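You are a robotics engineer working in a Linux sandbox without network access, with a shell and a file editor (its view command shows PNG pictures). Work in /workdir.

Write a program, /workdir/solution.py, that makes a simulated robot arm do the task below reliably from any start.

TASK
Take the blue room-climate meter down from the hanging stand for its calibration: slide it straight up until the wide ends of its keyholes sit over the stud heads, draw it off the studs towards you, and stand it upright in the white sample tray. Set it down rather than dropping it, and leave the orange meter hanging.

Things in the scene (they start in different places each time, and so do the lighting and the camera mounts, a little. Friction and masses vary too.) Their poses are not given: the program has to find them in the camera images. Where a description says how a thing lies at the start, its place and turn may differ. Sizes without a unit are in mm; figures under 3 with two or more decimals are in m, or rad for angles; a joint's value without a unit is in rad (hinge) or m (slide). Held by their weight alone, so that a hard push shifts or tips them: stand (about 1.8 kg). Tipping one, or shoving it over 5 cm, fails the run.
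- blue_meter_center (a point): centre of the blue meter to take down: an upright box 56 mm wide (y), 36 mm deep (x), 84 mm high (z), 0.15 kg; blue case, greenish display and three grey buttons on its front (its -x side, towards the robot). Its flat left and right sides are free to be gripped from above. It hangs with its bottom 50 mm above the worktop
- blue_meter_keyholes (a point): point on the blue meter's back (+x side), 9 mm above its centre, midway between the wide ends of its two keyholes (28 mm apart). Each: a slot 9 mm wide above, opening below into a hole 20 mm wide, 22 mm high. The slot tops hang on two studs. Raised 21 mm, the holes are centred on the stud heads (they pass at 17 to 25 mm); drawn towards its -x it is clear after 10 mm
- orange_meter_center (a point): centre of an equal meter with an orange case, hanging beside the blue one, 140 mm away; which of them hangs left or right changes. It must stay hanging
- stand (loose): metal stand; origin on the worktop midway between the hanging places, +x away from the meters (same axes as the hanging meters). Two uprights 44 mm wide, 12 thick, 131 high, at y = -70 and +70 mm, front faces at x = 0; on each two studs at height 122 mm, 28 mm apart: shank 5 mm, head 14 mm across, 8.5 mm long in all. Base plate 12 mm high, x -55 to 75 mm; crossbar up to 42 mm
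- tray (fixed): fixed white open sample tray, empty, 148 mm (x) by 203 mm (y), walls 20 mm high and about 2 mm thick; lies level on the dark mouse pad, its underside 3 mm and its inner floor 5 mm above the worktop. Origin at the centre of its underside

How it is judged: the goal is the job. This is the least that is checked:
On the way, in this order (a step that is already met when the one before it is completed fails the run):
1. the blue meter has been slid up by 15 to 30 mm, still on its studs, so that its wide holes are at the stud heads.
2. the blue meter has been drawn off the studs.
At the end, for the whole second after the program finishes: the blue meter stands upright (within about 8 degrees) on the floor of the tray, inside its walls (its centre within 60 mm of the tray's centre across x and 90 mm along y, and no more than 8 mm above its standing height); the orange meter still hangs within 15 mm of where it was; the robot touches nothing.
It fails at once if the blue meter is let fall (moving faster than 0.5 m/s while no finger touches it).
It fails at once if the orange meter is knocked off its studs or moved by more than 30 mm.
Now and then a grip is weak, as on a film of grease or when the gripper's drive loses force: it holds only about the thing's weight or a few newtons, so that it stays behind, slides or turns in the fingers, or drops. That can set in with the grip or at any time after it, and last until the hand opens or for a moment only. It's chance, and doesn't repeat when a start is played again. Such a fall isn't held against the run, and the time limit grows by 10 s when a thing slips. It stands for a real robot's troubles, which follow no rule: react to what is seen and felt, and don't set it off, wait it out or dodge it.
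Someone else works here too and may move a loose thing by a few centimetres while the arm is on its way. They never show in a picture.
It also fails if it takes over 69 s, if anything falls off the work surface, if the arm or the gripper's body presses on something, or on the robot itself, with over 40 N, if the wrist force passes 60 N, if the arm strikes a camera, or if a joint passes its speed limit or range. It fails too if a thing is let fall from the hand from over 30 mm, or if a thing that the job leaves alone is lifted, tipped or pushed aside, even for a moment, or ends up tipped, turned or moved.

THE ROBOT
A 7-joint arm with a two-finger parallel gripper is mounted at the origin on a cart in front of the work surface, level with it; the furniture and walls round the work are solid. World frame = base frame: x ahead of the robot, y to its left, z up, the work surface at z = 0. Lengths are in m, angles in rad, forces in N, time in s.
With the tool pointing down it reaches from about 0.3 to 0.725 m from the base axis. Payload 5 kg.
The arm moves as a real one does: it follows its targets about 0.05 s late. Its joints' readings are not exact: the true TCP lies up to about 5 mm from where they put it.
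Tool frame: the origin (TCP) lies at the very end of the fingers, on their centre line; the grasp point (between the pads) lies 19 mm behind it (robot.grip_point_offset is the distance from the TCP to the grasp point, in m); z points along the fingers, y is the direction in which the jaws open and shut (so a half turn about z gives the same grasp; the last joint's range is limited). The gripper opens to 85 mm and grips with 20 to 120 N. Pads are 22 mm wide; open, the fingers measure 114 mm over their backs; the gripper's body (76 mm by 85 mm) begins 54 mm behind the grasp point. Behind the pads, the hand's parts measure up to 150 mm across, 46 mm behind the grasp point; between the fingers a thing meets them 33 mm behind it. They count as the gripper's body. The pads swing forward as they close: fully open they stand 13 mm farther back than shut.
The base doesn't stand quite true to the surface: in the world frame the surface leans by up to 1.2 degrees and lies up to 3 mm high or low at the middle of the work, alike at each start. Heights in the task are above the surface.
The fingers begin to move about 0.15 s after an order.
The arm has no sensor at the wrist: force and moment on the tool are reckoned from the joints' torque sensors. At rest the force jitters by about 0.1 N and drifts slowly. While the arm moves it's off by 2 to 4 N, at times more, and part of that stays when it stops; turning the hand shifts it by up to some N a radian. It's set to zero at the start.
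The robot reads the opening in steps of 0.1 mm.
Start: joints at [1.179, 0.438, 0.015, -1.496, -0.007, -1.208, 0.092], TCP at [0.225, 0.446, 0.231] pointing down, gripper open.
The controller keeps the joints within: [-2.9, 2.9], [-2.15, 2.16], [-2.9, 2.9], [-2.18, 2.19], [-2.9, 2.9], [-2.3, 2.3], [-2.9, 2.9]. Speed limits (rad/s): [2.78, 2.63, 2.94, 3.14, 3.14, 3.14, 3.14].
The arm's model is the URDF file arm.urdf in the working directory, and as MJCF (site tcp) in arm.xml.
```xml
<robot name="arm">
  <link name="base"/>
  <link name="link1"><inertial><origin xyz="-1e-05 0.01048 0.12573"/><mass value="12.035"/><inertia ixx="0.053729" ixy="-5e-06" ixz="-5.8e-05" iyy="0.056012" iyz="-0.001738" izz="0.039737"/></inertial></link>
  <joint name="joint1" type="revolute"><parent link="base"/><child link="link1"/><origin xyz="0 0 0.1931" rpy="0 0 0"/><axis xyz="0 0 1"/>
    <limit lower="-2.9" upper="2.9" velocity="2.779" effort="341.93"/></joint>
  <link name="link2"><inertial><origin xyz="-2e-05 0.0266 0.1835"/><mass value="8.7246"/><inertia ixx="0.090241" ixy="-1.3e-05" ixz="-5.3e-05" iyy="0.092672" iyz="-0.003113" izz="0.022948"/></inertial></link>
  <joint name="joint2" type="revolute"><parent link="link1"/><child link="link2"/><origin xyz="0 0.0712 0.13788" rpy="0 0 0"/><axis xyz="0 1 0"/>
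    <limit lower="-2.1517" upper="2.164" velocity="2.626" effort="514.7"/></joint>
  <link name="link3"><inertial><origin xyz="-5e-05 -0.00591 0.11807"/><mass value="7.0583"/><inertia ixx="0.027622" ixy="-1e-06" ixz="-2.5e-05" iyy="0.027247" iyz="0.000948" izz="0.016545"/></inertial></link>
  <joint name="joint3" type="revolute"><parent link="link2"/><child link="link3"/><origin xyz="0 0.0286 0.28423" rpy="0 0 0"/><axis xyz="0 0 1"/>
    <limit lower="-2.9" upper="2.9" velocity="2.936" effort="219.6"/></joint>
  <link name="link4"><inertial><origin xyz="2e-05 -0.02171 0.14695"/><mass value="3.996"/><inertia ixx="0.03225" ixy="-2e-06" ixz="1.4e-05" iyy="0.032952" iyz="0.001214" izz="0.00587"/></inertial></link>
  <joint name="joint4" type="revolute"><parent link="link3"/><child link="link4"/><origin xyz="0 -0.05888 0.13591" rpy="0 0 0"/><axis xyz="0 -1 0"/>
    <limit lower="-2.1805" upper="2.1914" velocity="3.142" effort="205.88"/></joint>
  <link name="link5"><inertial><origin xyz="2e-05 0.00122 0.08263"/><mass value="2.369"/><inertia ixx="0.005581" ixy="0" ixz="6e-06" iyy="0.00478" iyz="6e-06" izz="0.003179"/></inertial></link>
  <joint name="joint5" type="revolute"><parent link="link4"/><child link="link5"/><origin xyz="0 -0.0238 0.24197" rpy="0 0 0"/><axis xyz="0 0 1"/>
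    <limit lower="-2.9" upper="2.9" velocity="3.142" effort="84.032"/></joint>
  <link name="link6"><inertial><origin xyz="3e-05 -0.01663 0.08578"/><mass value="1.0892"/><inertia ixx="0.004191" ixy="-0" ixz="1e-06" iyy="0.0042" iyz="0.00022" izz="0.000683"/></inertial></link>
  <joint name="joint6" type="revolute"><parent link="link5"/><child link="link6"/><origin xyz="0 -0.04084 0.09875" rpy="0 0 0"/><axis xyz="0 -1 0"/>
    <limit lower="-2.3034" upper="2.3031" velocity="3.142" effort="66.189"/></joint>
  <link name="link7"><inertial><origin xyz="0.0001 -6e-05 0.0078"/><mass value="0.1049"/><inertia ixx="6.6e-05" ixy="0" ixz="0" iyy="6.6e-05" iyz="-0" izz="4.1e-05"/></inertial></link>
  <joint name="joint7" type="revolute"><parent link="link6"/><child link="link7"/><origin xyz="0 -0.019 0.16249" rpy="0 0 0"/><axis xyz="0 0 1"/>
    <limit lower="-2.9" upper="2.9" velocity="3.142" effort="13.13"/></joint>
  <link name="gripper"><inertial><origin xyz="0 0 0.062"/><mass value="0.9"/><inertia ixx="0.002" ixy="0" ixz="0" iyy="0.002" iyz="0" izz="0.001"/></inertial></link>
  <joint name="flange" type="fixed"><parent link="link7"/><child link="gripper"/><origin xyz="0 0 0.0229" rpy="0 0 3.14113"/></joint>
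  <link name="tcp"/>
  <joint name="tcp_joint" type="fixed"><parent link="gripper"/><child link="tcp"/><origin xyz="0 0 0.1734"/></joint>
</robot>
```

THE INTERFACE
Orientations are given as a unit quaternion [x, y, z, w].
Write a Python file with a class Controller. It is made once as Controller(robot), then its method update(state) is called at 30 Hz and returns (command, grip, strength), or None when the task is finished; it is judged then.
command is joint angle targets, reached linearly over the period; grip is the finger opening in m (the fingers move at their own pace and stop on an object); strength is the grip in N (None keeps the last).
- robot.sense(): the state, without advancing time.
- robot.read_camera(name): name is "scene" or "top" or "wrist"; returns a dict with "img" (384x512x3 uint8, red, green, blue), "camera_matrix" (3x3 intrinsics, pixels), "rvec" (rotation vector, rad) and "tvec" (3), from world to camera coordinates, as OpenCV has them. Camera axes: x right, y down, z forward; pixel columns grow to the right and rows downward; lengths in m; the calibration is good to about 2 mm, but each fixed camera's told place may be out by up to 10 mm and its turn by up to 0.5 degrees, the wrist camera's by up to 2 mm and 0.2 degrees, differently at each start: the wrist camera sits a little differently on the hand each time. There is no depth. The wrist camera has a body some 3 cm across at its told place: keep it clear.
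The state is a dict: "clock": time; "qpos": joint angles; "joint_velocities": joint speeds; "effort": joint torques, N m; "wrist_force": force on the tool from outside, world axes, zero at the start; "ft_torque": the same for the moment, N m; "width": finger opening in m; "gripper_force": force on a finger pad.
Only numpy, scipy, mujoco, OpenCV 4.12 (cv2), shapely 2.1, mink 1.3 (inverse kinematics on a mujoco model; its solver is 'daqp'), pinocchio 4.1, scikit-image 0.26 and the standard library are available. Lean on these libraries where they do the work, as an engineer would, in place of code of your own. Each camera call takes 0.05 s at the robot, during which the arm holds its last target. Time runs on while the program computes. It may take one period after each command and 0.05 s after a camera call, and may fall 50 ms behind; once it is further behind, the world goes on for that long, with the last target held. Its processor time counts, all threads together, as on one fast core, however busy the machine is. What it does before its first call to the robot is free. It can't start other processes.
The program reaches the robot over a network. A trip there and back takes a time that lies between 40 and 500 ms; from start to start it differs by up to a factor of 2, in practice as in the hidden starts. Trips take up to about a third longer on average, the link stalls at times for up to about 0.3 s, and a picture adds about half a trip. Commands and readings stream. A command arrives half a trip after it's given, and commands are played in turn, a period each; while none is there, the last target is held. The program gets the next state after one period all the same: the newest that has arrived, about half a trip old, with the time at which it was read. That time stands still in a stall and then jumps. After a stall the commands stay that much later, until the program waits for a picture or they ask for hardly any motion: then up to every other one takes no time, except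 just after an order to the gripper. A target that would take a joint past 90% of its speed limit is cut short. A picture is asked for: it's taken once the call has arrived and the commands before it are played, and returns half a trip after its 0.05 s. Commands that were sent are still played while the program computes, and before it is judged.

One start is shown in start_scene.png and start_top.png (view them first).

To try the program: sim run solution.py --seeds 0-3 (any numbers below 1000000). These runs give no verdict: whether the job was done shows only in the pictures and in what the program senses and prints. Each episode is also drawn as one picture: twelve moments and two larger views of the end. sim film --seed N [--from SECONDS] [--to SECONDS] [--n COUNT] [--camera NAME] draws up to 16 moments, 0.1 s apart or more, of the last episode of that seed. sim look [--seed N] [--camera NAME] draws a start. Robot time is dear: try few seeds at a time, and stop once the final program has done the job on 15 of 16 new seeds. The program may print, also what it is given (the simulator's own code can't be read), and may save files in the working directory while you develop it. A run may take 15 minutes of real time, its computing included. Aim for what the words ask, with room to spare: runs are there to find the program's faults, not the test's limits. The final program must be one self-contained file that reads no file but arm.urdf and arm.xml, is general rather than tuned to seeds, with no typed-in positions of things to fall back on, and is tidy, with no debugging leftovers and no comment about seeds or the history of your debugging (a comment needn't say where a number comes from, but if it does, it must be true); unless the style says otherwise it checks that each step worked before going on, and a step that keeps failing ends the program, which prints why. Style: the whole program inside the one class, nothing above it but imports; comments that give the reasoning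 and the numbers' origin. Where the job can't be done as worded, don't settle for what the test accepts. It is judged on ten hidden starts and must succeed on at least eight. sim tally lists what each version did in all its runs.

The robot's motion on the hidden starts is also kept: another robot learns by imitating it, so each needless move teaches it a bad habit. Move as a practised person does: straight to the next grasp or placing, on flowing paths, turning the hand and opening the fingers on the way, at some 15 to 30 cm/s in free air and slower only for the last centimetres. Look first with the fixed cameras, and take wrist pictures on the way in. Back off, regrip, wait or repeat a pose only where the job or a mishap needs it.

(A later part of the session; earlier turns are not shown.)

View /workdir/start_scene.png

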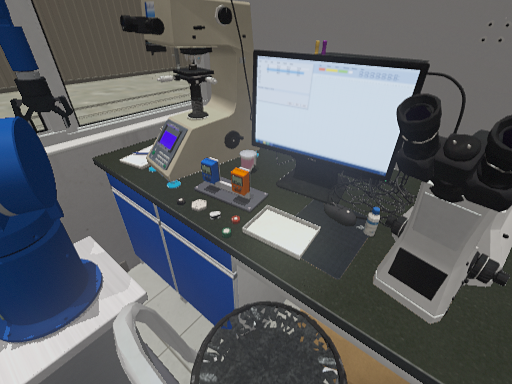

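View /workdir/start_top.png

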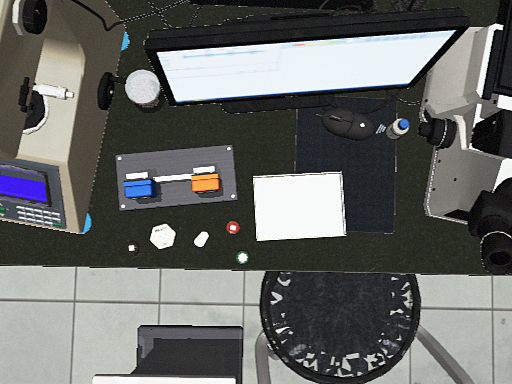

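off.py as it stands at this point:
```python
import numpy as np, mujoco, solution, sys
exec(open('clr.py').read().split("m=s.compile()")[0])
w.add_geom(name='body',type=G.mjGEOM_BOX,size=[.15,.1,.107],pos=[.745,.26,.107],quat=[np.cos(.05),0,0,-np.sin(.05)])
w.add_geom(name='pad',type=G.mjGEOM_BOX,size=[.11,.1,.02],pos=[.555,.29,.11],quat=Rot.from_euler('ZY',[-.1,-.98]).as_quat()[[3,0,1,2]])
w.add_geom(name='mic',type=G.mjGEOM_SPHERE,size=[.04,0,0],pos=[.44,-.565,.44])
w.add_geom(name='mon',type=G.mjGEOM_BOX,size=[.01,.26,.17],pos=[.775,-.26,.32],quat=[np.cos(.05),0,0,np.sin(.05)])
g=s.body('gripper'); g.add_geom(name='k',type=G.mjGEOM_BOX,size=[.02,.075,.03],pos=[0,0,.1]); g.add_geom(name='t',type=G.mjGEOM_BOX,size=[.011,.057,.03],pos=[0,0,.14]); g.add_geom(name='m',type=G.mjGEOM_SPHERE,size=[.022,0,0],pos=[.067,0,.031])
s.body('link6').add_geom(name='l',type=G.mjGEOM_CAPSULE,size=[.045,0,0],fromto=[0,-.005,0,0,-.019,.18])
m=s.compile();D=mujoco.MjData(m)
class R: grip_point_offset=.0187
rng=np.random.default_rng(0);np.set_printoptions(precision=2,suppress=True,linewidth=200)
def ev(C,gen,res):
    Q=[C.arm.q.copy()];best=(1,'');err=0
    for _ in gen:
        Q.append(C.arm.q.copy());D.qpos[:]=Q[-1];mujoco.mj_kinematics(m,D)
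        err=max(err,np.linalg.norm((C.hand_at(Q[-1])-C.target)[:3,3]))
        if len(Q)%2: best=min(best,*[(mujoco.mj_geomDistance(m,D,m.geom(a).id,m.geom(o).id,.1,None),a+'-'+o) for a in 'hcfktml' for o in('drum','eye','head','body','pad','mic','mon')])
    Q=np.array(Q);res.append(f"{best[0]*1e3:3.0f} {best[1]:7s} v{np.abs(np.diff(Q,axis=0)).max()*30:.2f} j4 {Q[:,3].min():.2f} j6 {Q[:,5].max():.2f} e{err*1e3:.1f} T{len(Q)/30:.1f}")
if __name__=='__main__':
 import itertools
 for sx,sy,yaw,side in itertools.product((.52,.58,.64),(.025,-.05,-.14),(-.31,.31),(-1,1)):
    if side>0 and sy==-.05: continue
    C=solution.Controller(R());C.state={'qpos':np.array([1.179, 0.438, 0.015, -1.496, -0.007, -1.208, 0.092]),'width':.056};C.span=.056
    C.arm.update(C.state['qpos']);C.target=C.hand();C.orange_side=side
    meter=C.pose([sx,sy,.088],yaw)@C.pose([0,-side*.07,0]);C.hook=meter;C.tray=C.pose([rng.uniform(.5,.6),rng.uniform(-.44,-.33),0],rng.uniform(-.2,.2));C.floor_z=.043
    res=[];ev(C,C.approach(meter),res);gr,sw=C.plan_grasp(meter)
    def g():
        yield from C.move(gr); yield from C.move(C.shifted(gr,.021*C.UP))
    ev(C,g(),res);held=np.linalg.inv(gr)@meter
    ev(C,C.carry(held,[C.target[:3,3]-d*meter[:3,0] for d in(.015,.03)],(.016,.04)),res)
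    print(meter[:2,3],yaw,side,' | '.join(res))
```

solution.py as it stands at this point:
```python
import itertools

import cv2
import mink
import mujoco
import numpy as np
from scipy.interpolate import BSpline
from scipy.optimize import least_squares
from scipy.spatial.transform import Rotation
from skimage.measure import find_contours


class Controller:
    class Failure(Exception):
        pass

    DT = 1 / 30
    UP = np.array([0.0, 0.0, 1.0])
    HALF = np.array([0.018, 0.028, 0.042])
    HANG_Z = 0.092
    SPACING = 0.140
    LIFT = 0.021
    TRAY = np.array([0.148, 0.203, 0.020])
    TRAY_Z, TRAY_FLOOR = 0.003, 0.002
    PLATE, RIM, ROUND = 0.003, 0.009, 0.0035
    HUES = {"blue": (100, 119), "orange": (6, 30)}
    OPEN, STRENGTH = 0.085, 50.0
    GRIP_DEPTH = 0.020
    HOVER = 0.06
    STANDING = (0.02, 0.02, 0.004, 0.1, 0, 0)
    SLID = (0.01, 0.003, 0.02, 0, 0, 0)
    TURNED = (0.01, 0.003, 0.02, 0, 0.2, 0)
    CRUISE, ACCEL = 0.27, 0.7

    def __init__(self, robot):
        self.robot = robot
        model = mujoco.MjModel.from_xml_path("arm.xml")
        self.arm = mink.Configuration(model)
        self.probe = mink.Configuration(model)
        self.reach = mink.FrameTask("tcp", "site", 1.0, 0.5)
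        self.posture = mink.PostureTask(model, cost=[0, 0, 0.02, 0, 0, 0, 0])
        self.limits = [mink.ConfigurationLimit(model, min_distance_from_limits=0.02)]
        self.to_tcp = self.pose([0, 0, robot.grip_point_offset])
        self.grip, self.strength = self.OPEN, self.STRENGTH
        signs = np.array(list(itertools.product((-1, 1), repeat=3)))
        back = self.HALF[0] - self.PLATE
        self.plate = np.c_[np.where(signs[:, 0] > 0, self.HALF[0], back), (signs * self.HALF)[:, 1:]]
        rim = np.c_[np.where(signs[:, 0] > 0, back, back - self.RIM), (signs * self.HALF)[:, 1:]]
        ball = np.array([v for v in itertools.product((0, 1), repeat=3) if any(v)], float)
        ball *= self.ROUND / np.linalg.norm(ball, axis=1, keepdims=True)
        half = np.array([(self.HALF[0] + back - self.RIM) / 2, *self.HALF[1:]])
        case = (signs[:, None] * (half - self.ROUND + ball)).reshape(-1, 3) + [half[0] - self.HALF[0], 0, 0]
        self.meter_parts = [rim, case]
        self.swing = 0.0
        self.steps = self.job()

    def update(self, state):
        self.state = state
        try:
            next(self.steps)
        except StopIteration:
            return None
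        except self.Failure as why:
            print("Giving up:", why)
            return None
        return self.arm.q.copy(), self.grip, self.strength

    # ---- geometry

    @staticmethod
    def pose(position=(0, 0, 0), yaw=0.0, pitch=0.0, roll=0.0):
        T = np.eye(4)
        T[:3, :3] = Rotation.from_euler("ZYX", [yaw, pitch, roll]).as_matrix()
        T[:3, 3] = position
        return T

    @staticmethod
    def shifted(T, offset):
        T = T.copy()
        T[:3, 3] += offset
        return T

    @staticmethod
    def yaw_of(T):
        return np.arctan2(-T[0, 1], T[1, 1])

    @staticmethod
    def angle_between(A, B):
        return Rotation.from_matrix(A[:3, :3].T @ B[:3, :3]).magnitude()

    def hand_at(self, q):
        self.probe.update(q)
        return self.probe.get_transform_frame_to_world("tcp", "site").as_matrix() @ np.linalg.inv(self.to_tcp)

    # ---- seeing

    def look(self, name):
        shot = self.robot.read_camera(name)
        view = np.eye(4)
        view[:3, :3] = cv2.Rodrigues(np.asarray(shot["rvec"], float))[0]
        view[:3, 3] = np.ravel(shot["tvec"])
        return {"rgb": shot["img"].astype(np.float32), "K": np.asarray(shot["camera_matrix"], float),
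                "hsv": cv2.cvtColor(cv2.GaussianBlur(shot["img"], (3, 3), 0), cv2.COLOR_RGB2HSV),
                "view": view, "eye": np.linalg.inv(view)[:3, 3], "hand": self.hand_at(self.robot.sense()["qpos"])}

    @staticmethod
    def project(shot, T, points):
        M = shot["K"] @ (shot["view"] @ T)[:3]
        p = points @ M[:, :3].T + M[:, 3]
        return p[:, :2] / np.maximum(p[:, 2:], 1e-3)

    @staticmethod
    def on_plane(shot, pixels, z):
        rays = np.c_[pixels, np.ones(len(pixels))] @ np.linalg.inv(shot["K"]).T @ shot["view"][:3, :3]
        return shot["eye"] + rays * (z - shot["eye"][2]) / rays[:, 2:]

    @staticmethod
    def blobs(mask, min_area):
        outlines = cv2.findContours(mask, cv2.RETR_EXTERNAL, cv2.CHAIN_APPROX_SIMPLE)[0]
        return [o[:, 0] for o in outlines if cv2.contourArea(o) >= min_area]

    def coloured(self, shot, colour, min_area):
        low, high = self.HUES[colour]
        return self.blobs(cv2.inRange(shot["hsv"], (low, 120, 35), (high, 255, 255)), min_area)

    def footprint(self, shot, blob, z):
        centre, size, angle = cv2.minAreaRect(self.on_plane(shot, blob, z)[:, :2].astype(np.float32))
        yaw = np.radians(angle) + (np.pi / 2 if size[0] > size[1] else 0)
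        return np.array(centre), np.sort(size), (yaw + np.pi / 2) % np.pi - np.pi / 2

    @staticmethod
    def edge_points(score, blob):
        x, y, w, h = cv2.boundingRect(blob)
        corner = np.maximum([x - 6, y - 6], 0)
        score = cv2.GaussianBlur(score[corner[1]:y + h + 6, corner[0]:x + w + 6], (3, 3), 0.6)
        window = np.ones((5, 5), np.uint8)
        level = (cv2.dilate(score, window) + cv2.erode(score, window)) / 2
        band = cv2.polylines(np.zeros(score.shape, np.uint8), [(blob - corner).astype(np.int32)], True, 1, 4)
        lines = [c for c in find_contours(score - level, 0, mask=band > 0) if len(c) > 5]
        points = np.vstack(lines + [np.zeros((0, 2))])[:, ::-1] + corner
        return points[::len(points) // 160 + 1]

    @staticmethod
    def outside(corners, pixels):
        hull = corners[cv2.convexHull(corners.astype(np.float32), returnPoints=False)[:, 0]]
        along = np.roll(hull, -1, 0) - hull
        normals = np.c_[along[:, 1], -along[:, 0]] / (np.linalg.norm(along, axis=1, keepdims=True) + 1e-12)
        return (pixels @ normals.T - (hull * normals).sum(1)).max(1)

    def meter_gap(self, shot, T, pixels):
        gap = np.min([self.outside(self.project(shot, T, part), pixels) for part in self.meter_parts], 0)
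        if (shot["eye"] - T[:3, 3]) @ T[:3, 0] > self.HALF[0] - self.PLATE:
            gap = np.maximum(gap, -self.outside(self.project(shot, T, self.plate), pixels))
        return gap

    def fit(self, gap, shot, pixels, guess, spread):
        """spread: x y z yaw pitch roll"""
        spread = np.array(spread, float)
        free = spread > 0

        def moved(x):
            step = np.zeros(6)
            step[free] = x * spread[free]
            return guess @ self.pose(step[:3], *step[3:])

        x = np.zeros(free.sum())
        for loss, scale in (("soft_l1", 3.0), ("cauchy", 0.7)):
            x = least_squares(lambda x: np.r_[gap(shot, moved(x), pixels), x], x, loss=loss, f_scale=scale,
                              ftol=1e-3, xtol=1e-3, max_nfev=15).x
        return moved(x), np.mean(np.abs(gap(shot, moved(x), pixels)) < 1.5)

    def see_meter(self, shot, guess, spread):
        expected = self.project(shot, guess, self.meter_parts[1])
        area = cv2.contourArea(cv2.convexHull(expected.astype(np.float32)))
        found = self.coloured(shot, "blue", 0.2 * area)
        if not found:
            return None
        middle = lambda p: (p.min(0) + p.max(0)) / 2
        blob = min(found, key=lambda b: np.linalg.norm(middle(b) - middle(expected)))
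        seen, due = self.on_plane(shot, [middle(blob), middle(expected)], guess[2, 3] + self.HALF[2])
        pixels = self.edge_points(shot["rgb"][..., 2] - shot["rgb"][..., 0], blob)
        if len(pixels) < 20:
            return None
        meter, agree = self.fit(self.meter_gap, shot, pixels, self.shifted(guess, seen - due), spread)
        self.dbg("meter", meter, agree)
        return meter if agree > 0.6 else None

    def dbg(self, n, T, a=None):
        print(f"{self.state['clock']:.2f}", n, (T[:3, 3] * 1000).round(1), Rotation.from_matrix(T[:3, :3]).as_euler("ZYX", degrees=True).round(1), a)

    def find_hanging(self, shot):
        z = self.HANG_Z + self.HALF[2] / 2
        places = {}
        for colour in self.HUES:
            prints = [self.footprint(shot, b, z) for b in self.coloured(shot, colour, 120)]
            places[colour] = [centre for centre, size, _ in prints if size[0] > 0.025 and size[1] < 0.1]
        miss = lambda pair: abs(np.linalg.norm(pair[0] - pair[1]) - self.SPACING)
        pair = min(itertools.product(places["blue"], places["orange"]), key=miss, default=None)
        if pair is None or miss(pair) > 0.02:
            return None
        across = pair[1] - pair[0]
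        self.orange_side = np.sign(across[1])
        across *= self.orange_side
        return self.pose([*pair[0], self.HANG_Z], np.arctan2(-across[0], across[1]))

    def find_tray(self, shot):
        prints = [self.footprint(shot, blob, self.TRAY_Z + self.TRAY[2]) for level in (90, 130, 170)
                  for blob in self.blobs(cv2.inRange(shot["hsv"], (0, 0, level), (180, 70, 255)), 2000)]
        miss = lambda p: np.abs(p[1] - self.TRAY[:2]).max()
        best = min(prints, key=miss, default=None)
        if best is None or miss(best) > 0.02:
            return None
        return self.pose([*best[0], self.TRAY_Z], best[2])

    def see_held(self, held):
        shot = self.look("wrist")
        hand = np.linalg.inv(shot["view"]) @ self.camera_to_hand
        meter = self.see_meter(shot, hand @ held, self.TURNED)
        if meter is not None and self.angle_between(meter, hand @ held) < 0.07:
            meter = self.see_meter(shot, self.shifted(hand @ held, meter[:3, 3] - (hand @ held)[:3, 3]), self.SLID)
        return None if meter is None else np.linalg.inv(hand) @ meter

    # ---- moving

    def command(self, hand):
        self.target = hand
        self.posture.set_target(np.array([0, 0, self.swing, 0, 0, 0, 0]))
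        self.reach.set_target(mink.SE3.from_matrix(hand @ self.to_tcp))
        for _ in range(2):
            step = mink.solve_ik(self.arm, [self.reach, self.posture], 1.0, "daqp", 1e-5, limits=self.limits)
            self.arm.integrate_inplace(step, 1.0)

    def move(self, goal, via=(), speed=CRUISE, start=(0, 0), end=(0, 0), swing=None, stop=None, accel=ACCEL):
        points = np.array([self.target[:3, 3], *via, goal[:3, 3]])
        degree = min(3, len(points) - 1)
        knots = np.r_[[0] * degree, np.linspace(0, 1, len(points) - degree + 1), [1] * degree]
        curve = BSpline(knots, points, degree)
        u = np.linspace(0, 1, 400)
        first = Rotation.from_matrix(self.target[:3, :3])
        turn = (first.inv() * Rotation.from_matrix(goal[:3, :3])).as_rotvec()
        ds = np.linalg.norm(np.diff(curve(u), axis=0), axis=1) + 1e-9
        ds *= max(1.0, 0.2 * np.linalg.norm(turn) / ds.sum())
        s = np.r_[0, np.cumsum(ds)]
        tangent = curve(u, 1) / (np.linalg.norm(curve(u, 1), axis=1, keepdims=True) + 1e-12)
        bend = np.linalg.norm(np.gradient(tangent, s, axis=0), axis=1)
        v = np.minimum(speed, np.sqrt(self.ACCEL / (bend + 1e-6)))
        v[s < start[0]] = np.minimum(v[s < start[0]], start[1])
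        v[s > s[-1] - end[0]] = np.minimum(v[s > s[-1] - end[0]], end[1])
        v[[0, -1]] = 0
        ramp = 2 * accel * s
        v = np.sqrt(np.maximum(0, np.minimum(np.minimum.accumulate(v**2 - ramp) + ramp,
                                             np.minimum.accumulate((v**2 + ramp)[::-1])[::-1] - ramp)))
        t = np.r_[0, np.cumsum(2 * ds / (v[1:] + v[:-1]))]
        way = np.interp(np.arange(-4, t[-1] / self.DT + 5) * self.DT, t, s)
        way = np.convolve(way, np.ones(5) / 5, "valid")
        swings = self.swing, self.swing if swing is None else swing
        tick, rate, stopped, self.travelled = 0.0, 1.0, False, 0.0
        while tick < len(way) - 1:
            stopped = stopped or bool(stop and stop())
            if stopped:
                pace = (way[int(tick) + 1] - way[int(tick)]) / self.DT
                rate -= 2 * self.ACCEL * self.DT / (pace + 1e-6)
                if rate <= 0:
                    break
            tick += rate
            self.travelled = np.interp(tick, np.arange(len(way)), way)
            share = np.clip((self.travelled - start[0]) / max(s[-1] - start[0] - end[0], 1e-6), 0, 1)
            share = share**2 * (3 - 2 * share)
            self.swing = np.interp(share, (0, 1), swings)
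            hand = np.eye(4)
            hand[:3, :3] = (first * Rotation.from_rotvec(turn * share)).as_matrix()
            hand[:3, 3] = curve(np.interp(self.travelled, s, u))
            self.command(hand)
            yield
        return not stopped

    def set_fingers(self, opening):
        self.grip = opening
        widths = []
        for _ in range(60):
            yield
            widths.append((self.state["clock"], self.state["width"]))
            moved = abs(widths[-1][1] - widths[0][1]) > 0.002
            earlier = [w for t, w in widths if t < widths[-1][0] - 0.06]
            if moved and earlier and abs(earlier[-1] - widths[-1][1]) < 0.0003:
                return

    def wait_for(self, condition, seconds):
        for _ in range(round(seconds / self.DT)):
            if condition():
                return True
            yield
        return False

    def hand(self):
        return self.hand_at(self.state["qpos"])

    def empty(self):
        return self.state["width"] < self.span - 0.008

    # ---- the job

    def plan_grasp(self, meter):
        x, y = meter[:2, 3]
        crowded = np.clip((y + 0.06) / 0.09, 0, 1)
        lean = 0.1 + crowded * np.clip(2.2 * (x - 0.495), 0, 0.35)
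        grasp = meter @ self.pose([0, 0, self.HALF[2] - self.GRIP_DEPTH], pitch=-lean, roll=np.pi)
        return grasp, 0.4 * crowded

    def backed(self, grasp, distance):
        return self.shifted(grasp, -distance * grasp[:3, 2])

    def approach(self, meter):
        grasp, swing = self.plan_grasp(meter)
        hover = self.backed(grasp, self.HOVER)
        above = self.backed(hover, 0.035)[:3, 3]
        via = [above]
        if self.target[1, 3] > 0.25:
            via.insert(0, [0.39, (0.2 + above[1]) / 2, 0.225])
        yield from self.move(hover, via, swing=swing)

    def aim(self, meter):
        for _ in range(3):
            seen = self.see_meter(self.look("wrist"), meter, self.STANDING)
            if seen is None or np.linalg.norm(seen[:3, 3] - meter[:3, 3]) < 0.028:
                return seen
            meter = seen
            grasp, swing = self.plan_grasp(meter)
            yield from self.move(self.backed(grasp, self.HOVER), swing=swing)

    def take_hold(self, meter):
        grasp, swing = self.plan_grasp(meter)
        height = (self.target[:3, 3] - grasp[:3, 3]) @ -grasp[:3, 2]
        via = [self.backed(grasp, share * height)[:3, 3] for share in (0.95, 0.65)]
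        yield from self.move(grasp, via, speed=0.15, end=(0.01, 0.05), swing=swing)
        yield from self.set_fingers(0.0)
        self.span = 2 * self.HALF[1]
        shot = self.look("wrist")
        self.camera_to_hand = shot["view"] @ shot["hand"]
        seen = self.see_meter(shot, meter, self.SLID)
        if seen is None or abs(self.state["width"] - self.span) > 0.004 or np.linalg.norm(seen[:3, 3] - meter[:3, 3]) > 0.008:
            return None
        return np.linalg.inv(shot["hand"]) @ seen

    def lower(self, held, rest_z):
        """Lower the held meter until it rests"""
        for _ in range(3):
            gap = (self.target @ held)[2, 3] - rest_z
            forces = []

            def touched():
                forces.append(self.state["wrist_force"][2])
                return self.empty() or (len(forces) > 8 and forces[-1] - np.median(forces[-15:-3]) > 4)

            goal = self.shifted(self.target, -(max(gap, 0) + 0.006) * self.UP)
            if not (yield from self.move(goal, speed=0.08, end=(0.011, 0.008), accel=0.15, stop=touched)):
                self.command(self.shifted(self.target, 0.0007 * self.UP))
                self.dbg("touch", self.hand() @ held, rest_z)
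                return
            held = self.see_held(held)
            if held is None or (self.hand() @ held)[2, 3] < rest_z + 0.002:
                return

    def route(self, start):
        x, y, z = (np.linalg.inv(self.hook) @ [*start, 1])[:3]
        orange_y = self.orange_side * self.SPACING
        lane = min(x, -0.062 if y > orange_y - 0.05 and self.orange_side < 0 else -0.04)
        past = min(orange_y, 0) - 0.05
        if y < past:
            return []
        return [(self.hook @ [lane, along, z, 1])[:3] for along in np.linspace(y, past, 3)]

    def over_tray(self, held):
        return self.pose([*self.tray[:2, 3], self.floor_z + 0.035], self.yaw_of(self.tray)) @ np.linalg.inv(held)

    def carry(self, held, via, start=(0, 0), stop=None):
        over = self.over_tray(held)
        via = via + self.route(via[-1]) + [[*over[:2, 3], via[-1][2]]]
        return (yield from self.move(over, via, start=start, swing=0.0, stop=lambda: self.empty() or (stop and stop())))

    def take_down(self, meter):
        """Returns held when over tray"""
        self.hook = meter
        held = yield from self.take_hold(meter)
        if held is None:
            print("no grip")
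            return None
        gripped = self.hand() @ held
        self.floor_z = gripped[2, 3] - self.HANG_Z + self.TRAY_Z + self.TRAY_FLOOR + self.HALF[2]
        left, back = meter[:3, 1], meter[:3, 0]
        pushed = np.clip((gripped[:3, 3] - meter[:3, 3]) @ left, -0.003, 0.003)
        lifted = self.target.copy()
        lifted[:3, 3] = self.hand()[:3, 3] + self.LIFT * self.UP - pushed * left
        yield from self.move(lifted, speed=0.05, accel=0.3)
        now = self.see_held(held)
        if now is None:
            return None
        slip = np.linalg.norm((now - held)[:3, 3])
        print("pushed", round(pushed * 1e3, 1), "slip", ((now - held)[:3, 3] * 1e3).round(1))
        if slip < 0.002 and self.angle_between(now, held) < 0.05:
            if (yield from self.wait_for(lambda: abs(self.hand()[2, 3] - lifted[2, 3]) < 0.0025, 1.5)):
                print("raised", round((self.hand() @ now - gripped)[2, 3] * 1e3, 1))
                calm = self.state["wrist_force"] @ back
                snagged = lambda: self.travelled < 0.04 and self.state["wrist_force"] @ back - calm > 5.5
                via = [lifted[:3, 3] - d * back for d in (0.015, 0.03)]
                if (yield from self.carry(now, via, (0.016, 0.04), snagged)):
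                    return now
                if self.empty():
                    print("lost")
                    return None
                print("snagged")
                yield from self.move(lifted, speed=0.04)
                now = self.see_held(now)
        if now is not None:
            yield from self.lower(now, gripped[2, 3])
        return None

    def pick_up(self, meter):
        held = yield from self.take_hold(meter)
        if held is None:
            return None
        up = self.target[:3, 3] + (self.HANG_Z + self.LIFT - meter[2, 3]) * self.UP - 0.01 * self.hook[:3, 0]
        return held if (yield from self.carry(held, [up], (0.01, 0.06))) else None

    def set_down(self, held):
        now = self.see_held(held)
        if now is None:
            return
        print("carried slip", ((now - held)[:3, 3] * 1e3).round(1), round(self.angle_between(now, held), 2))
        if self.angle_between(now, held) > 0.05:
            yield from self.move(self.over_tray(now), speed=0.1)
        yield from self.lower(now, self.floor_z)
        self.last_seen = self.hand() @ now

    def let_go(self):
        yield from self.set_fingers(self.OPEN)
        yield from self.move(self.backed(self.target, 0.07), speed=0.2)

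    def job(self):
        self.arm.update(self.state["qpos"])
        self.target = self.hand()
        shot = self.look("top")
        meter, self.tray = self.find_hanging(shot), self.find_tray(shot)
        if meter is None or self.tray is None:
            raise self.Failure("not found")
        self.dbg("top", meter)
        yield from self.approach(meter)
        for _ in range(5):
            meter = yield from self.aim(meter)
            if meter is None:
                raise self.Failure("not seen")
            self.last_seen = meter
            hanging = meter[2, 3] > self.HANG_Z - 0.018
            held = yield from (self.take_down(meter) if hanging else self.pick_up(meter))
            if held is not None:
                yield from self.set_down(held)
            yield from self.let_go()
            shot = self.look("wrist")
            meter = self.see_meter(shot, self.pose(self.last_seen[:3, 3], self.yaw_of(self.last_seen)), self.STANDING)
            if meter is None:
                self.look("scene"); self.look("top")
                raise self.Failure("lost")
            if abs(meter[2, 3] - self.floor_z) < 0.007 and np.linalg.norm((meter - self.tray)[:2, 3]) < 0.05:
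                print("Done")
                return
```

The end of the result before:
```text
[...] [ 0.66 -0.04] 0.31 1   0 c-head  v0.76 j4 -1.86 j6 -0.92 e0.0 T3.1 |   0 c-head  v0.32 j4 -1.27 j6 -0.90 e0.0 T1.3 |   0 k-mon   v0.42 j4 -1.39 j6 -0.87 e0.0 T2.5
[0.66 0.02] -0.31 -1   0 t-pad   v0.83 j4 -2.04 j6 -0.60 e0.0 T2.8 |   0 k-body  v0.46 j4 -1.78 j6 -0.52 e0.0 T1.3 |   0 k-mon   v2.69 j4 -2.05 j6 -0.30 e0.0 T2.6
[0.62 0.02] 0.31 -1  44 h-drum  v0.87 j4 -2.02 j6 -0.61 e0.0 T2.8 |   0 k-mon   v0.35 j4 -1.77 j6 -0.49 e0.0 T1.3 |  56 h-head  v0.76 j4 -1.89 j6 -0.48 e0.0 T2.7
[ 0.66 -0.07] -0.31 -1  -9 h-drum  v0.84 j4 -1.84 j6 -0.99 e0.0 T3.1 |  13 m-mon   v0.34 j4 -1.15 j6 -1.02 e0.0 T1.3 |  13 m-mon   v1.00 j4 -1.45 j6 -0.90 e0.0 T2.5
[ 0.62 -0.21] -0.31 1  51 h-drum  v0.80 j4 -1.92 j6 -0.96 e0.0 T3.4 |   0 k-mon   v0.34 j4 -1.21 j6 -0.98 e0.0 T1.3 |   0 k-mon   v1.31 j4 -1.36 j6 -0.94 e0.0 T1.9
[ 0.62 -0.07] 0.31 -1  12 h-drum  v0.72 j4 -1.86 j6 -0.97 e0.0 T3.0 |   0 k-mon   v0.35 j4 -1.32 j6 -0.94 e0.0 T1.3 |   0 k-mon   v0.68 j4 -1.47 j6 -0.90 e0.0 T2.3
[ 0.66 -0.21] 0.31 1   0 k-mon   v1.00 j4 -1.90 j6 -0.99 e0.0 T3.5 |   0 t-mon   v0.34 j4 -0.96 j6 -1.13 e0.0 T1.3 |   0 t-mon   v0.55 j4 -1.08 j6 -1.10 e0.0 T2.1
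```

```bash
cd /workdir; python - <<'E'
s=open('solution.py').read()
s=s.replace("[0.39, (0.2 + above[1]) / 2, 0.225]","[0.365, 0.04 + 0.75 * above[1], 0.22]")
s=s.replace('''            self.command(hand)
            yield
''','''            before = self.arm.q.copy()
            self.command(hand)
            if not stopped:
                fastest = np.abs(self.arm.q - before).max() / self.DT
                rate = min(1.0, rate * np.clip(self.JOINT_SPEED / (fastest + 1e-6), 0.85, 1.05))
            yield
''').replace("    HOVER = 0.06\n","    HOVER = 0.06\n    JOINT_SPEED = 1.5\n")
open('solution.py','w').write(s)
s=open('off.py').read()
s=s.replace("type=G.mjGEOM_BOX,size=[.02,.075,.03],pos=[0,0,.1]","type=G.mjGEOM_CAPSULE,size=[.02,0,0],fromto=[0,-.055,.108,0,.055,.108]").replace("type=G.mjGEOM_BOX,size=[.011,.057,.03],pos=[0,0,.14]","type=G.mjGEOM_CAPSULE,size=[.012,0,0],fromto=[0,-.046,.15,0,.046,.15]").replace("'hcfktml'","'hfktml'").replace("(.52,.58,.64),(.025,","(.52,.58,.63),(.01,")
open('off.py','w').write(s)
E
python off.py
```

```text
[0.54 0.08] -0.31 -1  36 h-drum  v0.86 j4 -2.02 j6 -0.77 e0.0 T2.4 |  37 k-body  v0.39 j4 -1.92 j6 -0.64 e0.0 T1.3 |  37 k-body  v1.29 j4 -2.16 j6 -0.50 e0.4 T3.2
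[ 0.5  -0.06] -0.31 1   0 h-drum  v0.72 j4 -2.00 j6 -0.84 e0.0 T2.8 |  78 h-drum  v0.44 j4 -1.80 j6 -0.69 e0.0 T1.3 |  85 h-drum  v1.25 j4 -1.92 j6 -0.68 e0.0 T2.4
[0.5  0.08] 0.31 -1  41 h-drum  v0.96 j4 -2.00 j6 -0.82 e0.0 T2.4 |  42 h-drum  v0.44 j4 -1.94 j6 -0.67 e0.0 T1.3 |  60 h-drum  v0.84 j4 -2.07 j6 -0.65 e0.0 T2.8
[ 0.54 -0.06] 0.31 1  56 h-drum  v0.75 j4 -1.97 j6 -0.91 e0.0 T2.9 |  94 h-head  v0.40 j4 -1.63 j6 -0.78 e0.0 T1.3 |  94 h-mon   v0.82 j4 -1.73 j6 -0.78 e0.0 T2.3
[0.54 0.02] -0.31 -1  49 h-drum  v0.85 j4 -2.05 j6 -0.76 e0.0 T2.6 |  50 h-drum  v0.39 j4 -1.90 j6 -0.63 e0.0 T1.3 |  72 h-drum  v1.40 j4 -2.13 j6 -0.52 e0.0 T3.1
[0.5  0.02] 0.31 -1  42 h-drum  v0.94 j4 -2.02 j6 -0.82 e0.0 T2.5 |  43 h-drum  v0.45 j4 -1.92 j6 -0.67 e0.0 T1.3 |  61 h-drum  v0.70 j4 -2.04 j6 -0.66 e0.0 T2.5
[ 0.54 -0.07] -0.31 -1  53 h-drum  v0.71 j4 -1.98 j6 -0.90 e0.0 T2.9 |  86 h-head  v0.40 j4 -1.64 j6 -0.77 e0.0 T1.3 |  86 h-head  v0.98 j4 -1.86 j6 -0.71 e0.0 T2.6
[ 0.5  -0.21] -0.31 1 100 f-body  v0.79 j4 -2.06 j6 -0.89 e0.0 T3.2 | 100 f-body  v0.40 j4 -1.66 j6 -0.76 e0.0 T1.3 | 100 f-body  v1.09 j4 -1.77 j6 -0.75 e0.0 T2.0
[ 0.5  -0.07] 0.31 -1  80 h-drum  v0.76 j4 -2.00 j6 -0.87 e0.0 T2.8 | 100 f-body  v0.43 j4 -1.76 j6 -0.72 e0.0 T1.3 | 100 f-body  v1.04 j4 -1.87 j6 -0.72 e0.0 T2.5
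[ 0.54 -0.21] 0.31 1 100 f-body  v0.81 j4 -2.03 j6 -0.93 e0.0 T3.3 | 100 f-body  v0.38 j4 -1.47 j6 -0.88 e0.0 T1.3 |  88 h-mon   v1.10 j4 -1.55 j6 -0.88 e0.0 T1.9
[0.6  0.08] -0.31 -1  15 k-body  v0.89 j4 -2.07 j6 -0.67 e0.0 T2.6 |  16 k-body  v0.51 j4 -1.89 j6 -0.57 e0.0 T1.3 |  15 k-body  v1.81 j4 -2.16 j6 -0.34 e0.4 T3.2
[ 0.56 -0.06] -0.31 1  38 h-drum  v0.70 j4 -1.96 j6 -0.91 e0.0 T2.9 |  66 h-head  v0.39 j4 -1.60 j6 -0.79 e0.0 T1.3 |  65 h-head  v0.84 j4 -1.73 j6 -0.76 e0.0 T2.5
[0.56 0.08] 0.31 -1  41 h-drum  v0.95 j4 -2.04 j6 -0.67 e0.0 T2.5 |  42 h-drum  v0.38 j4 -1.90 j6 -0.54 e0.0 T1.3 |  50 k-pad   v0.81 j4 -2.03 j6 -0.52 e0.0 T2.7
[ 0.6  -0.06] 0.31 1  36 h-drum  v0.74 j4 -1.94 j6 -0.94 e0.0 T3.0 |  68 m-mon   v0.36 j4 -1.41 j6 -0.88 e0.0 T1.3 |  69 m-mon   v0.45 j4 -1.52 j6 -0.87 e0.0 T2.4
[0.6  0.02] -0.31 -1  51 h-drum  v0.80 j4 -2.08 j6 -0.67 e0.0 T2.7 |  54 h-drum  v0.43 j4 -1.85 j6 -0.56 e0.0 T1.3 |  73 k-body  v1.57 j4 -2.10 j6 -0.41 e0.0 T3.0
[0.56 0.02] 0.31 -1  43 h-drum  v0.93 j4 -2.05 j6 -0.72 e0.0 T2.7 |  44 h-drum  v0.40 j4 -1.85 j6 -0.58 e0.0 T1.3 |  54 h-drum  v0.87 j4 -1.97 j6 -0.57 e0.0 T2.8
[ 0.6  -0.07] -0.31 -1  31 h-drum  v0.75 j4 -1.94 j6 -0.94 e0.0 T3.0 |  72 m-mon   v0.36 j4 -1.41 j6 -0.88 e0.0 T1.3 |  72 h-head  v1.16 j4 -1.66 j6 -0.80 e0.0 T2.4
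[ 0.56 -0.21] -0.31 1  99 h-drum  v0.77 j4 -2.03 j6 -0.92 e0.0 T3.4 | 100 f-body  v0.37 j4 -1.45 j6 -0.86 e0.0 T1.3 | 100 f-body  v0.78 j4 -1.58 j6 -0.84 e0.0 T1.8
[ 0.56 -0.07] 0.31 -1  56 h-drum  v0.74 j4 -1.96 j6 -0.93 e0.0 T3.0 | 100 f-body  v0.39 j4 -1.55 j6 -0.82 e0.0 T1.3 |  83 l-mic   v0.62 j4 -1.68 j6 -0.80 e0.0 T2.5
[ 0.6  -0.21] 0.31 1  88 m-mon   v0.88 j4 -2.00 j6 -0.95 e0.0 T3.5 |  82 m-mon   v0.35 j4 -1.24 j6 -0.99 e0.0 T1.3 |  83 m-mon   v0.69 j4 -1.34 j6 -0.98 e0.0 T2.0
[0.65 0.08] -0.31 -1   7 k-body  v1.13 j4 -2.12 j6 -0.59 e0.0 T2.7 |   8 k-body  v0.56 j4 -1.88 j6 -0.54 e0.0 T1.3 |   6 k-body  v3.37 j4 -2.16 j6 -0.17 e0.8 T3.4
[ 0.61 -0.06] -0.31 1  21 h-drum  v0.75 j4 -1.94 j6 -0.93 e0.0 T3.0 |  58 h-head  v0.36 j4 -1.41 j6 -0.87 e0.0 T1.3 |  54 h-head  v0.96 j4 -1.57 j6 -0.83 e0.0 T2.6
[0.61 0.08] 0.31 -1  43 h-drum  v0.94 j4 -2.08 j6 -0.54 e0.0 T2.6 |  32 k-body  v0.47 j4 -1.86 j6 -0.43 e0.0 T1.3 |  32 k-body  v0.75 j4 -2.00 j6 -0.40 e0.0 T2.7
[ 0.65 -0.06] 0.31 1  22 h-drum  v0.88 j4 -1.92 j6 -0.95 e0.0 T3.1 |  19 m-mon   v0.34 j4 -1.20 j6 -0.98 e0.0 T1.3 |  20 m-mon   v0.44 j4 -1.33 j6 -0.96 e0.0 T2.5
[0.65 0.02] -0.31 -1  57 h-drum  v0.80 j4 -2.10 j6 -0.59 e0.0 T2.9 |  53 m-mon   v0.49 j4 -1.81 j6 -0.51 e0.0 T1.3 |  54 m-mon   v1.65 j4 -2.07 j6 -0.29 e0.0 T3.0
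[0.61 0.02] 0.31 -1  50 h-drum  v0.93 j4 -2.07 j6 -0.63 e0.0 T2.8 |  52 h-drum  v0.35 j4 -1.78 j6 -0.51 e0.0 T1.3 |  58 h-drum  v0.75 j4 -1.91 j6 -0.49 e0.0 T2.6
[ 0.65 -0.07] -0.31 -1  18 h-drum  v0.89 j4 -1.92 j6 -0.96 e0.0 T3.2 |  23 m-mon   v0.34 j4 -1.20 j6 -0.99 e0.0 T1.3 |  23 m-mon   v1.03 j4 -1.49 j6 -0.88 e0.0 T2.5
[ 0.61 -0.21] -0.31 1  84 m-mon   v0.87 j4 -2.00 j6 -0.93 e0.0 T3.5 |  78 m-mon   v0.35 j4 -1.25 j6 -0.96 e0.0 T1.3 |  79 m-mon   v1.31 j4 -1.40 j6 -0.92 e0.0 T1.9
[ 0.61 -0.07] 0.31 -1  39 h-drum  v0.78 j4 -1.94 j6 -0.95 e0.0 T3.1 |  62 m-mon   v0.36 j4 -1.36 j6 -0.92 e0.0 T1.3 |  62 m-mon   v0.67 j4 -1.51 j6 -0.88 e0.0 T2.3
[ 0.65 -0.21] 0.31 1  38 m-mon   v1.04 j4 -1.98 j6 -0.96 e0.0 T3.6 |  33 m-mon   v0.34 j4 -1.01 j6 -1.11 e0.0 T1.3 |  33 m-mon   v0.56 j4 -1.13 j6 -1.08 e0.0 T2.0
```

```bash
cd /workdir; python - <<'E'
s=open('solution.py').read()
a=s.index("            before = self.arm.q.copy()"); b=s.index("        return not stopped")
s=s[:a]+"            self.command(hand)\n            yield\n"+s[b:]
s=s.replace("min_distance_from_limits=0.02)]","min_distance_from_limits=0.02),\n                       mink.VelocityLimit(model, {model.joint(i).name: self.JOINT_SPEED for i in range(7)})]")
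s=s.replace("self.posture], 1.0,","self.posture], self.DT / 2,").replace("integrate_inplace(step, 1.0)","integrate_inplace(step, self.DT / 2)")
s=s.replace('"site", 1.0, 0.5)','"site", 1.0, 0.15)').replace("cost=[0, 0, 0.02,","cost=[0, 0, 0.01,").replace('"daqp", 1e-5','"daqp", 1e-6')
s=s.replace("np.clip((y + 0.06) / 0.09, 0, 1)","np.clip((y + 0.14) / 0.15, 0, 1)").replace("0.495), 0, 0.35)","0.495), 0, 0.29)")
open('solution.py','w').write(s)
s=open('off.py').read()
s=s.replace("err=0\n","err=0;ea=0\n").replace("        if len(Q)%2","        ea=max(ea,C.angle_between(C.hand_at(Q[-1]),C.target))\n        if len(Q)%2").replace("e{err*1e3:.1f}","e{err*1e3:.1f}/{ea*57:.1f}")
open('off.py','w').write(s)
E
python off.py
```

```text
[0.54 0.08] -0.31 -1  36 h-drum  v0.86 j4 -2.02 j6 -0.77 e0.0/0.0 T2.4 |  37 k-body  v0.39 j4 -1.92 j6 -0.64 e0.0/0.0 T1.3 |  37 k-body  v1.30 j4 -2.16 j6 -0.50 e0.1/0.1 T3.2
[ 0.5  -0.06] -0.31 1  69 h-drum  v0.84 j4 -2.04 j6 -0.83 e0.0/0.0 T2.8 |  78 h-drum  v0.44 j4 -1.88 j6 -0.68 e0.0/0.0 T1.3 |  89 h-drum  v1.40 j4 -2.00 j6 -0.67 e0.1/0.0 T2.4
[0.5  0.08] 0.31 -1  41 h-drum  v0.96 j4 -2.00 j6 -0.82 e0.0/0.0 T2.4 |  42 h-drum  v0.44 j4 -1.94 j6 -0.67 e0.0/0.0 T1.3 |  60 h-drum  v0.84 j4 -2.07 j6 -0.65 e0.0/0.0 T2.8
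[ 0.54 -0.06] 0.31 1  76 h-drum  v0.89 j4 -2.04 j6 -0.82 e0.0/0.0 T2.9 | 100 f-body  v0.41 j4 -1.77 j6 -0.68 e0.0/0.0 T1.3 | 100 f-body  v0.84 j4 -1.85 j6 -0.69 e0.0/0.0 T2.3
[0.54 0.02] -0.31 -1  58 h-drum  v0.88 j4 -2.07 j6 -0.74 e0.0/0.0 T2.6 |  60 h-drum  v0.41 j4 -1.94 j6 -0.61 e0.0/0.0 T1.3 |  74 l-mic   v1.48 j4 -2.16 j6 -0.50 e0.1/0.0 T3.1
[0.5  0.02] 0.31 -1  46 h-drum  v0.98 j4 -2.03 j6 -0.82 e0.0/0.0 T2.5 |  47 h-drum  v0.44 j4 -1.95 j6 -0.67 e0.0/0.0 T1.3 |  65 h-drum  v0.71 j4 -2.06 j6 -0.66 e0.0/0.0 T2.5
[ 0.54 -0.07] -0.31 -1  66 h-drum  v0.80 j4 -2.03 j6 -0.82 e0.0/0.0 T2.9 |  85 h-drum  v0.41 j4 -1.77 j6 -0.68 e0.0/0.0 T1.3 |  89 h-head  v1.01 j4 -1.96 j6 -0.63 e0.1/0.0 T2.6
[ 0.5  -0.21] -0.31 1 100 f-body  v0.79 j4 -2.06 j6 -0.89 e0.0/0.0 T3.2 | 100 f-body  v0.40 j4 -1.66 j6 -0.76 e0.0/0.0 T1.3 | 100 f-body  v1.09 j4 -1.77 j6 -0.75 e0.1/0.0 T2.0
[ 0.5  -0.07] 0.31 -1  85 h-drum  v0.87 j4 -2.03 j6 -0.85 e0.0/0.0 T2.8 | 100 f-body  v0.44 j4 -1.83 j6 -0.70 e0.0/0.0 T1.3 | 100 f-body  v1.08 j4 -1.94 j6 -0.70 e0.1/0.0 T2.5
[ 0.54 -0.21] 0.31 1 100 f-body  v0.81 j4 -2.03 j6 -0.93 e0.0/0.0 T3.3 | 100 f-body  v0.38 j4 -1.47 j6 -0.88 e0.0/0.0 T1.3 |  88 h-mon   v1.10 j4 -1.55 j6 -0.88 e0.1/0.0 T1.9
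[0.6  0.08] -0.31 -1  15 k-body  v0.89 j4 -2.07 j6 -0.67 e0.0/0.0 T2.6 |  16 k-body  v0.51 j4 -1.89 j6 -0.57 e0.0/0.0 T1.3 |  15 k-body  v1.50 j4 -2.16 j6 -0.34 e0.2/0.1 T3.1
[ 0.56 -0.06] -0.31 1  56 h-drum  v0.81 j4 -2.04 j6 -0.79 e0.0/0.0 T2.9 |  64 h-drum  v0.39 j4 -1.78 j6 -0.65 e0.0/0.0 T1.3 |  77 h-head  v1.10 j4 -1.90 j6 -0.63 e0.0/0.0 T2.5
[0.56 0.08] 0.31 -1  41 h-drum  v0.95 j4 -2.04 j6 -0.67 e0.0/0.0 T2.5 |  42 h-drum  v0.38 j4 -1.90 j6 -0.54 e0.0/0.0 T1.3 |  50 k-pad   v0.81 j4 -2.03 j6 -0.52 e0.0/0.0 T2.7
[ 0.6  -0.06] 0.31 1  72 h-drum  v0.88 j4 -2.04 j6 -0.78 e0.0/0.0 T3.0 |  84 m-mon   v0.36 j4 -1.63 j6 -0.67 e0.0/0.0 T1.3 |  85 m-mon   v0.44 j4 -1.72 j6 -0.67 e0.0/0.0 T2.4
[0.6  0.02] -0.31 -1  67 h-drum  v0.83 j4 -2.12 j6 -0.62 e0.0/0.0 T2.7 |  70 h-drum  v0.56 j4 -1.92 j6 -0.52 e0.0/0.0 T1.3 |  73 k-body  v1.50 j4 -2.16 j6 -0.34 e0.2/0.2 T2.9
[0.56 0.02] 0.31 -1  50 h-drum  v0.98 j4 -2.08 j6 -0.68 e0.0/0.0 T2.7 |  51 h-drum  v0.39 j4 -1.90 j6 -0.55 e0.0/0.0 T1.3 |  63 h-drum  v0.87 j4 -2.01 j6 -0.53 e0.0/0.0 T2.8
[ 0.6  -0.07] -0.31 -1  52 h-drum  v0.77 j4 -2.03 j6 -0.80 e0.0/0.0 T3.0 |  68 h-head  v0.35 j4 -1.63 j6 -0.69 e0.0/0.0 T1.3 |  72 h-head  v1.50 j4 -1.84 j6 -0.61 e0.1/0.0 T2.4
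[ 0.56 -0.21] -0.31 1  99 h-drum  v0.77 j4 -2.03 j6 -0.92 e0.0/0.0 T3.4 | 100 f-body  v0.37 j4 -1.45 j6 -0.86 e0.0/0.0 T1.3 | 100 f-body  v0.77 j4 -1.58 j6 -0.84 e0.0/0.0 T1.8
[ 0.56 -0.07] 0.31 -1  77 h-drum  v0.86 j4 -2.03 j6 -0.85 e0.0/0.0 T3.0 | 100 f-body  v0.39 j4 -1.68 j6 -0.71 e0.0/0.0 T1.3 |  75 l-mic   v0.66 j4 -1.80 j6 -0.70 e0.0/0.0 T2.5
[ 0.6  -0.21] 0.31 1  88 m-mon   v0.88 j4 -2.00 j6 -0.95 e0.0/0.0 T3.5 |  82 m-mon   v0.35 j4 -1.24 j6 -0.99 e0.0/0.0 T1.3 |  83 m-mon   v0.69 j4 -1.34 j6 -0.98 e0.0/0.0 T2.0
[0.65 0.08] -0.31 -1   9 k-body  v0.97 j4 -2.06 j6 -0.65 e0.0/0.0 T2.7 |  10 k-body  v0.46 j4 -1.79 j6 -0.59 e0.0/0.0 T1.3 |   6 k-body  v1.50 j4 -2.13 j6 -0.29 e0.2/0.2 T3.1
[ 0.61 -0.06] -0.31 1  45 h-drum  v0.78 j4 -2.05 j6 -0.75 e0.0/0.0 T3.0 |  55 h-head  v0.34 j4 -1.68 j6 -0.64 e0.0/0.0 T1.3 |  61 h-head  v1.41 j4 -1.82 j6 -0.60 e0.1/0.0 T2.6
[0.61 0.08] 0.31 -1  43 h-drum  v0.94 j4 -2.08 j6 -0.54 e0.0/0.0 T2.6 |  32 k-body  v0.47 j4 -1.86 j6 -0.43 e0.0/0.0 T1.3 |  32 k-body  v0.75 j4 -2.00 j6 -0.40 e0.0/0.0 T2.7
[ 0.65 -0.06] 0.31 1  54 m-mon   v0.86 j4 -2.02 j6 -0.78 e0.0/0.0 T3.1 |  39 m-mon   v0.31 j4 -1.48 j6 -0.72 e0.0/0.0 T1.3 |  39 m-mon   v0.55 j4 -1.58 j6 -0.71 e0.0/0.0 T2.5
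[0.65 0.02] -0.31 -1  58 h-drum  v0.83 j4 -2.11 j6 -0.60 e0.0/0.0 T2.9 |  53 m-mon   v0.51 j4 -1.83 j6 -0.54 e0.0/0.0 T1.3 |  53 m-mon   v1.50 j4 -2.10 j6 -0.30 e0.4/0.4 T2.6
[0.61 0.02] 0.31 -1  60 h-drum  v0.98 j4 -2.11 j6 -0.56 e0.0/0.0 T2.8 |  60 h-drum  v0.40 j4 -1.85 j6 -0.44 e0.0/0.0 T1.3 |  68 h-drum  v0.85 j4 -1.97 j6 -0.43 e0.0/0.0 T2.6
[ 0.65 -0.07] -0.31 -1  38 h-drum  v0.75 j4 -2.01 j6 -0.79 e0.0/0.0 T3.1 |  38 m-mon   v0.31 j4 -1.47 j6 -0.74 e0.0/0.0 T1.3 |  39 m-mon   v1.42 j4 -1.71 j6 -0.65 e0.1/0.0 T2.5
[ 0.61 -0.21] -0.31 1  84 m-mon   v0.87 j4 -2.00 j6 -0.93 e0.0/0.0 T3.5 |  78 m-mon   v0.35 j4 -1.25 j6 -0.96 e0.0/0.0 T1.3 |  79 m-mon   v1.31 j4 -1.40 j6 -0.92 e0.1/0.0 T1.9
[ 0.61 -0.07] 0.31 -1  72 h-drum  v0.85 j4 -2.02 j6 -0.82 e0.0/0.0 T3.1 |  76 m-mon   v0.35 j4 -1.55 j6 -0.73 e0.0/0.0 T1.3 |  77 m-mon   v0.70 j4 -1.68 j6 -0.71 e0.0/0.0 T2.3
[ 0.65 -0.21] 0.31 1  38 m-mon   v1.04 j4 -1.98 j6 -0.96 e0.1/0.0 T3.6 |  33 m-mon   v0.34 j4 -1.01 j6 -1.11 e0.0/0.0 T1.3 |  33 m-mon   v0.56 j4 -1.13 j6 -1.08 e0.0/0.0 T2.0
```

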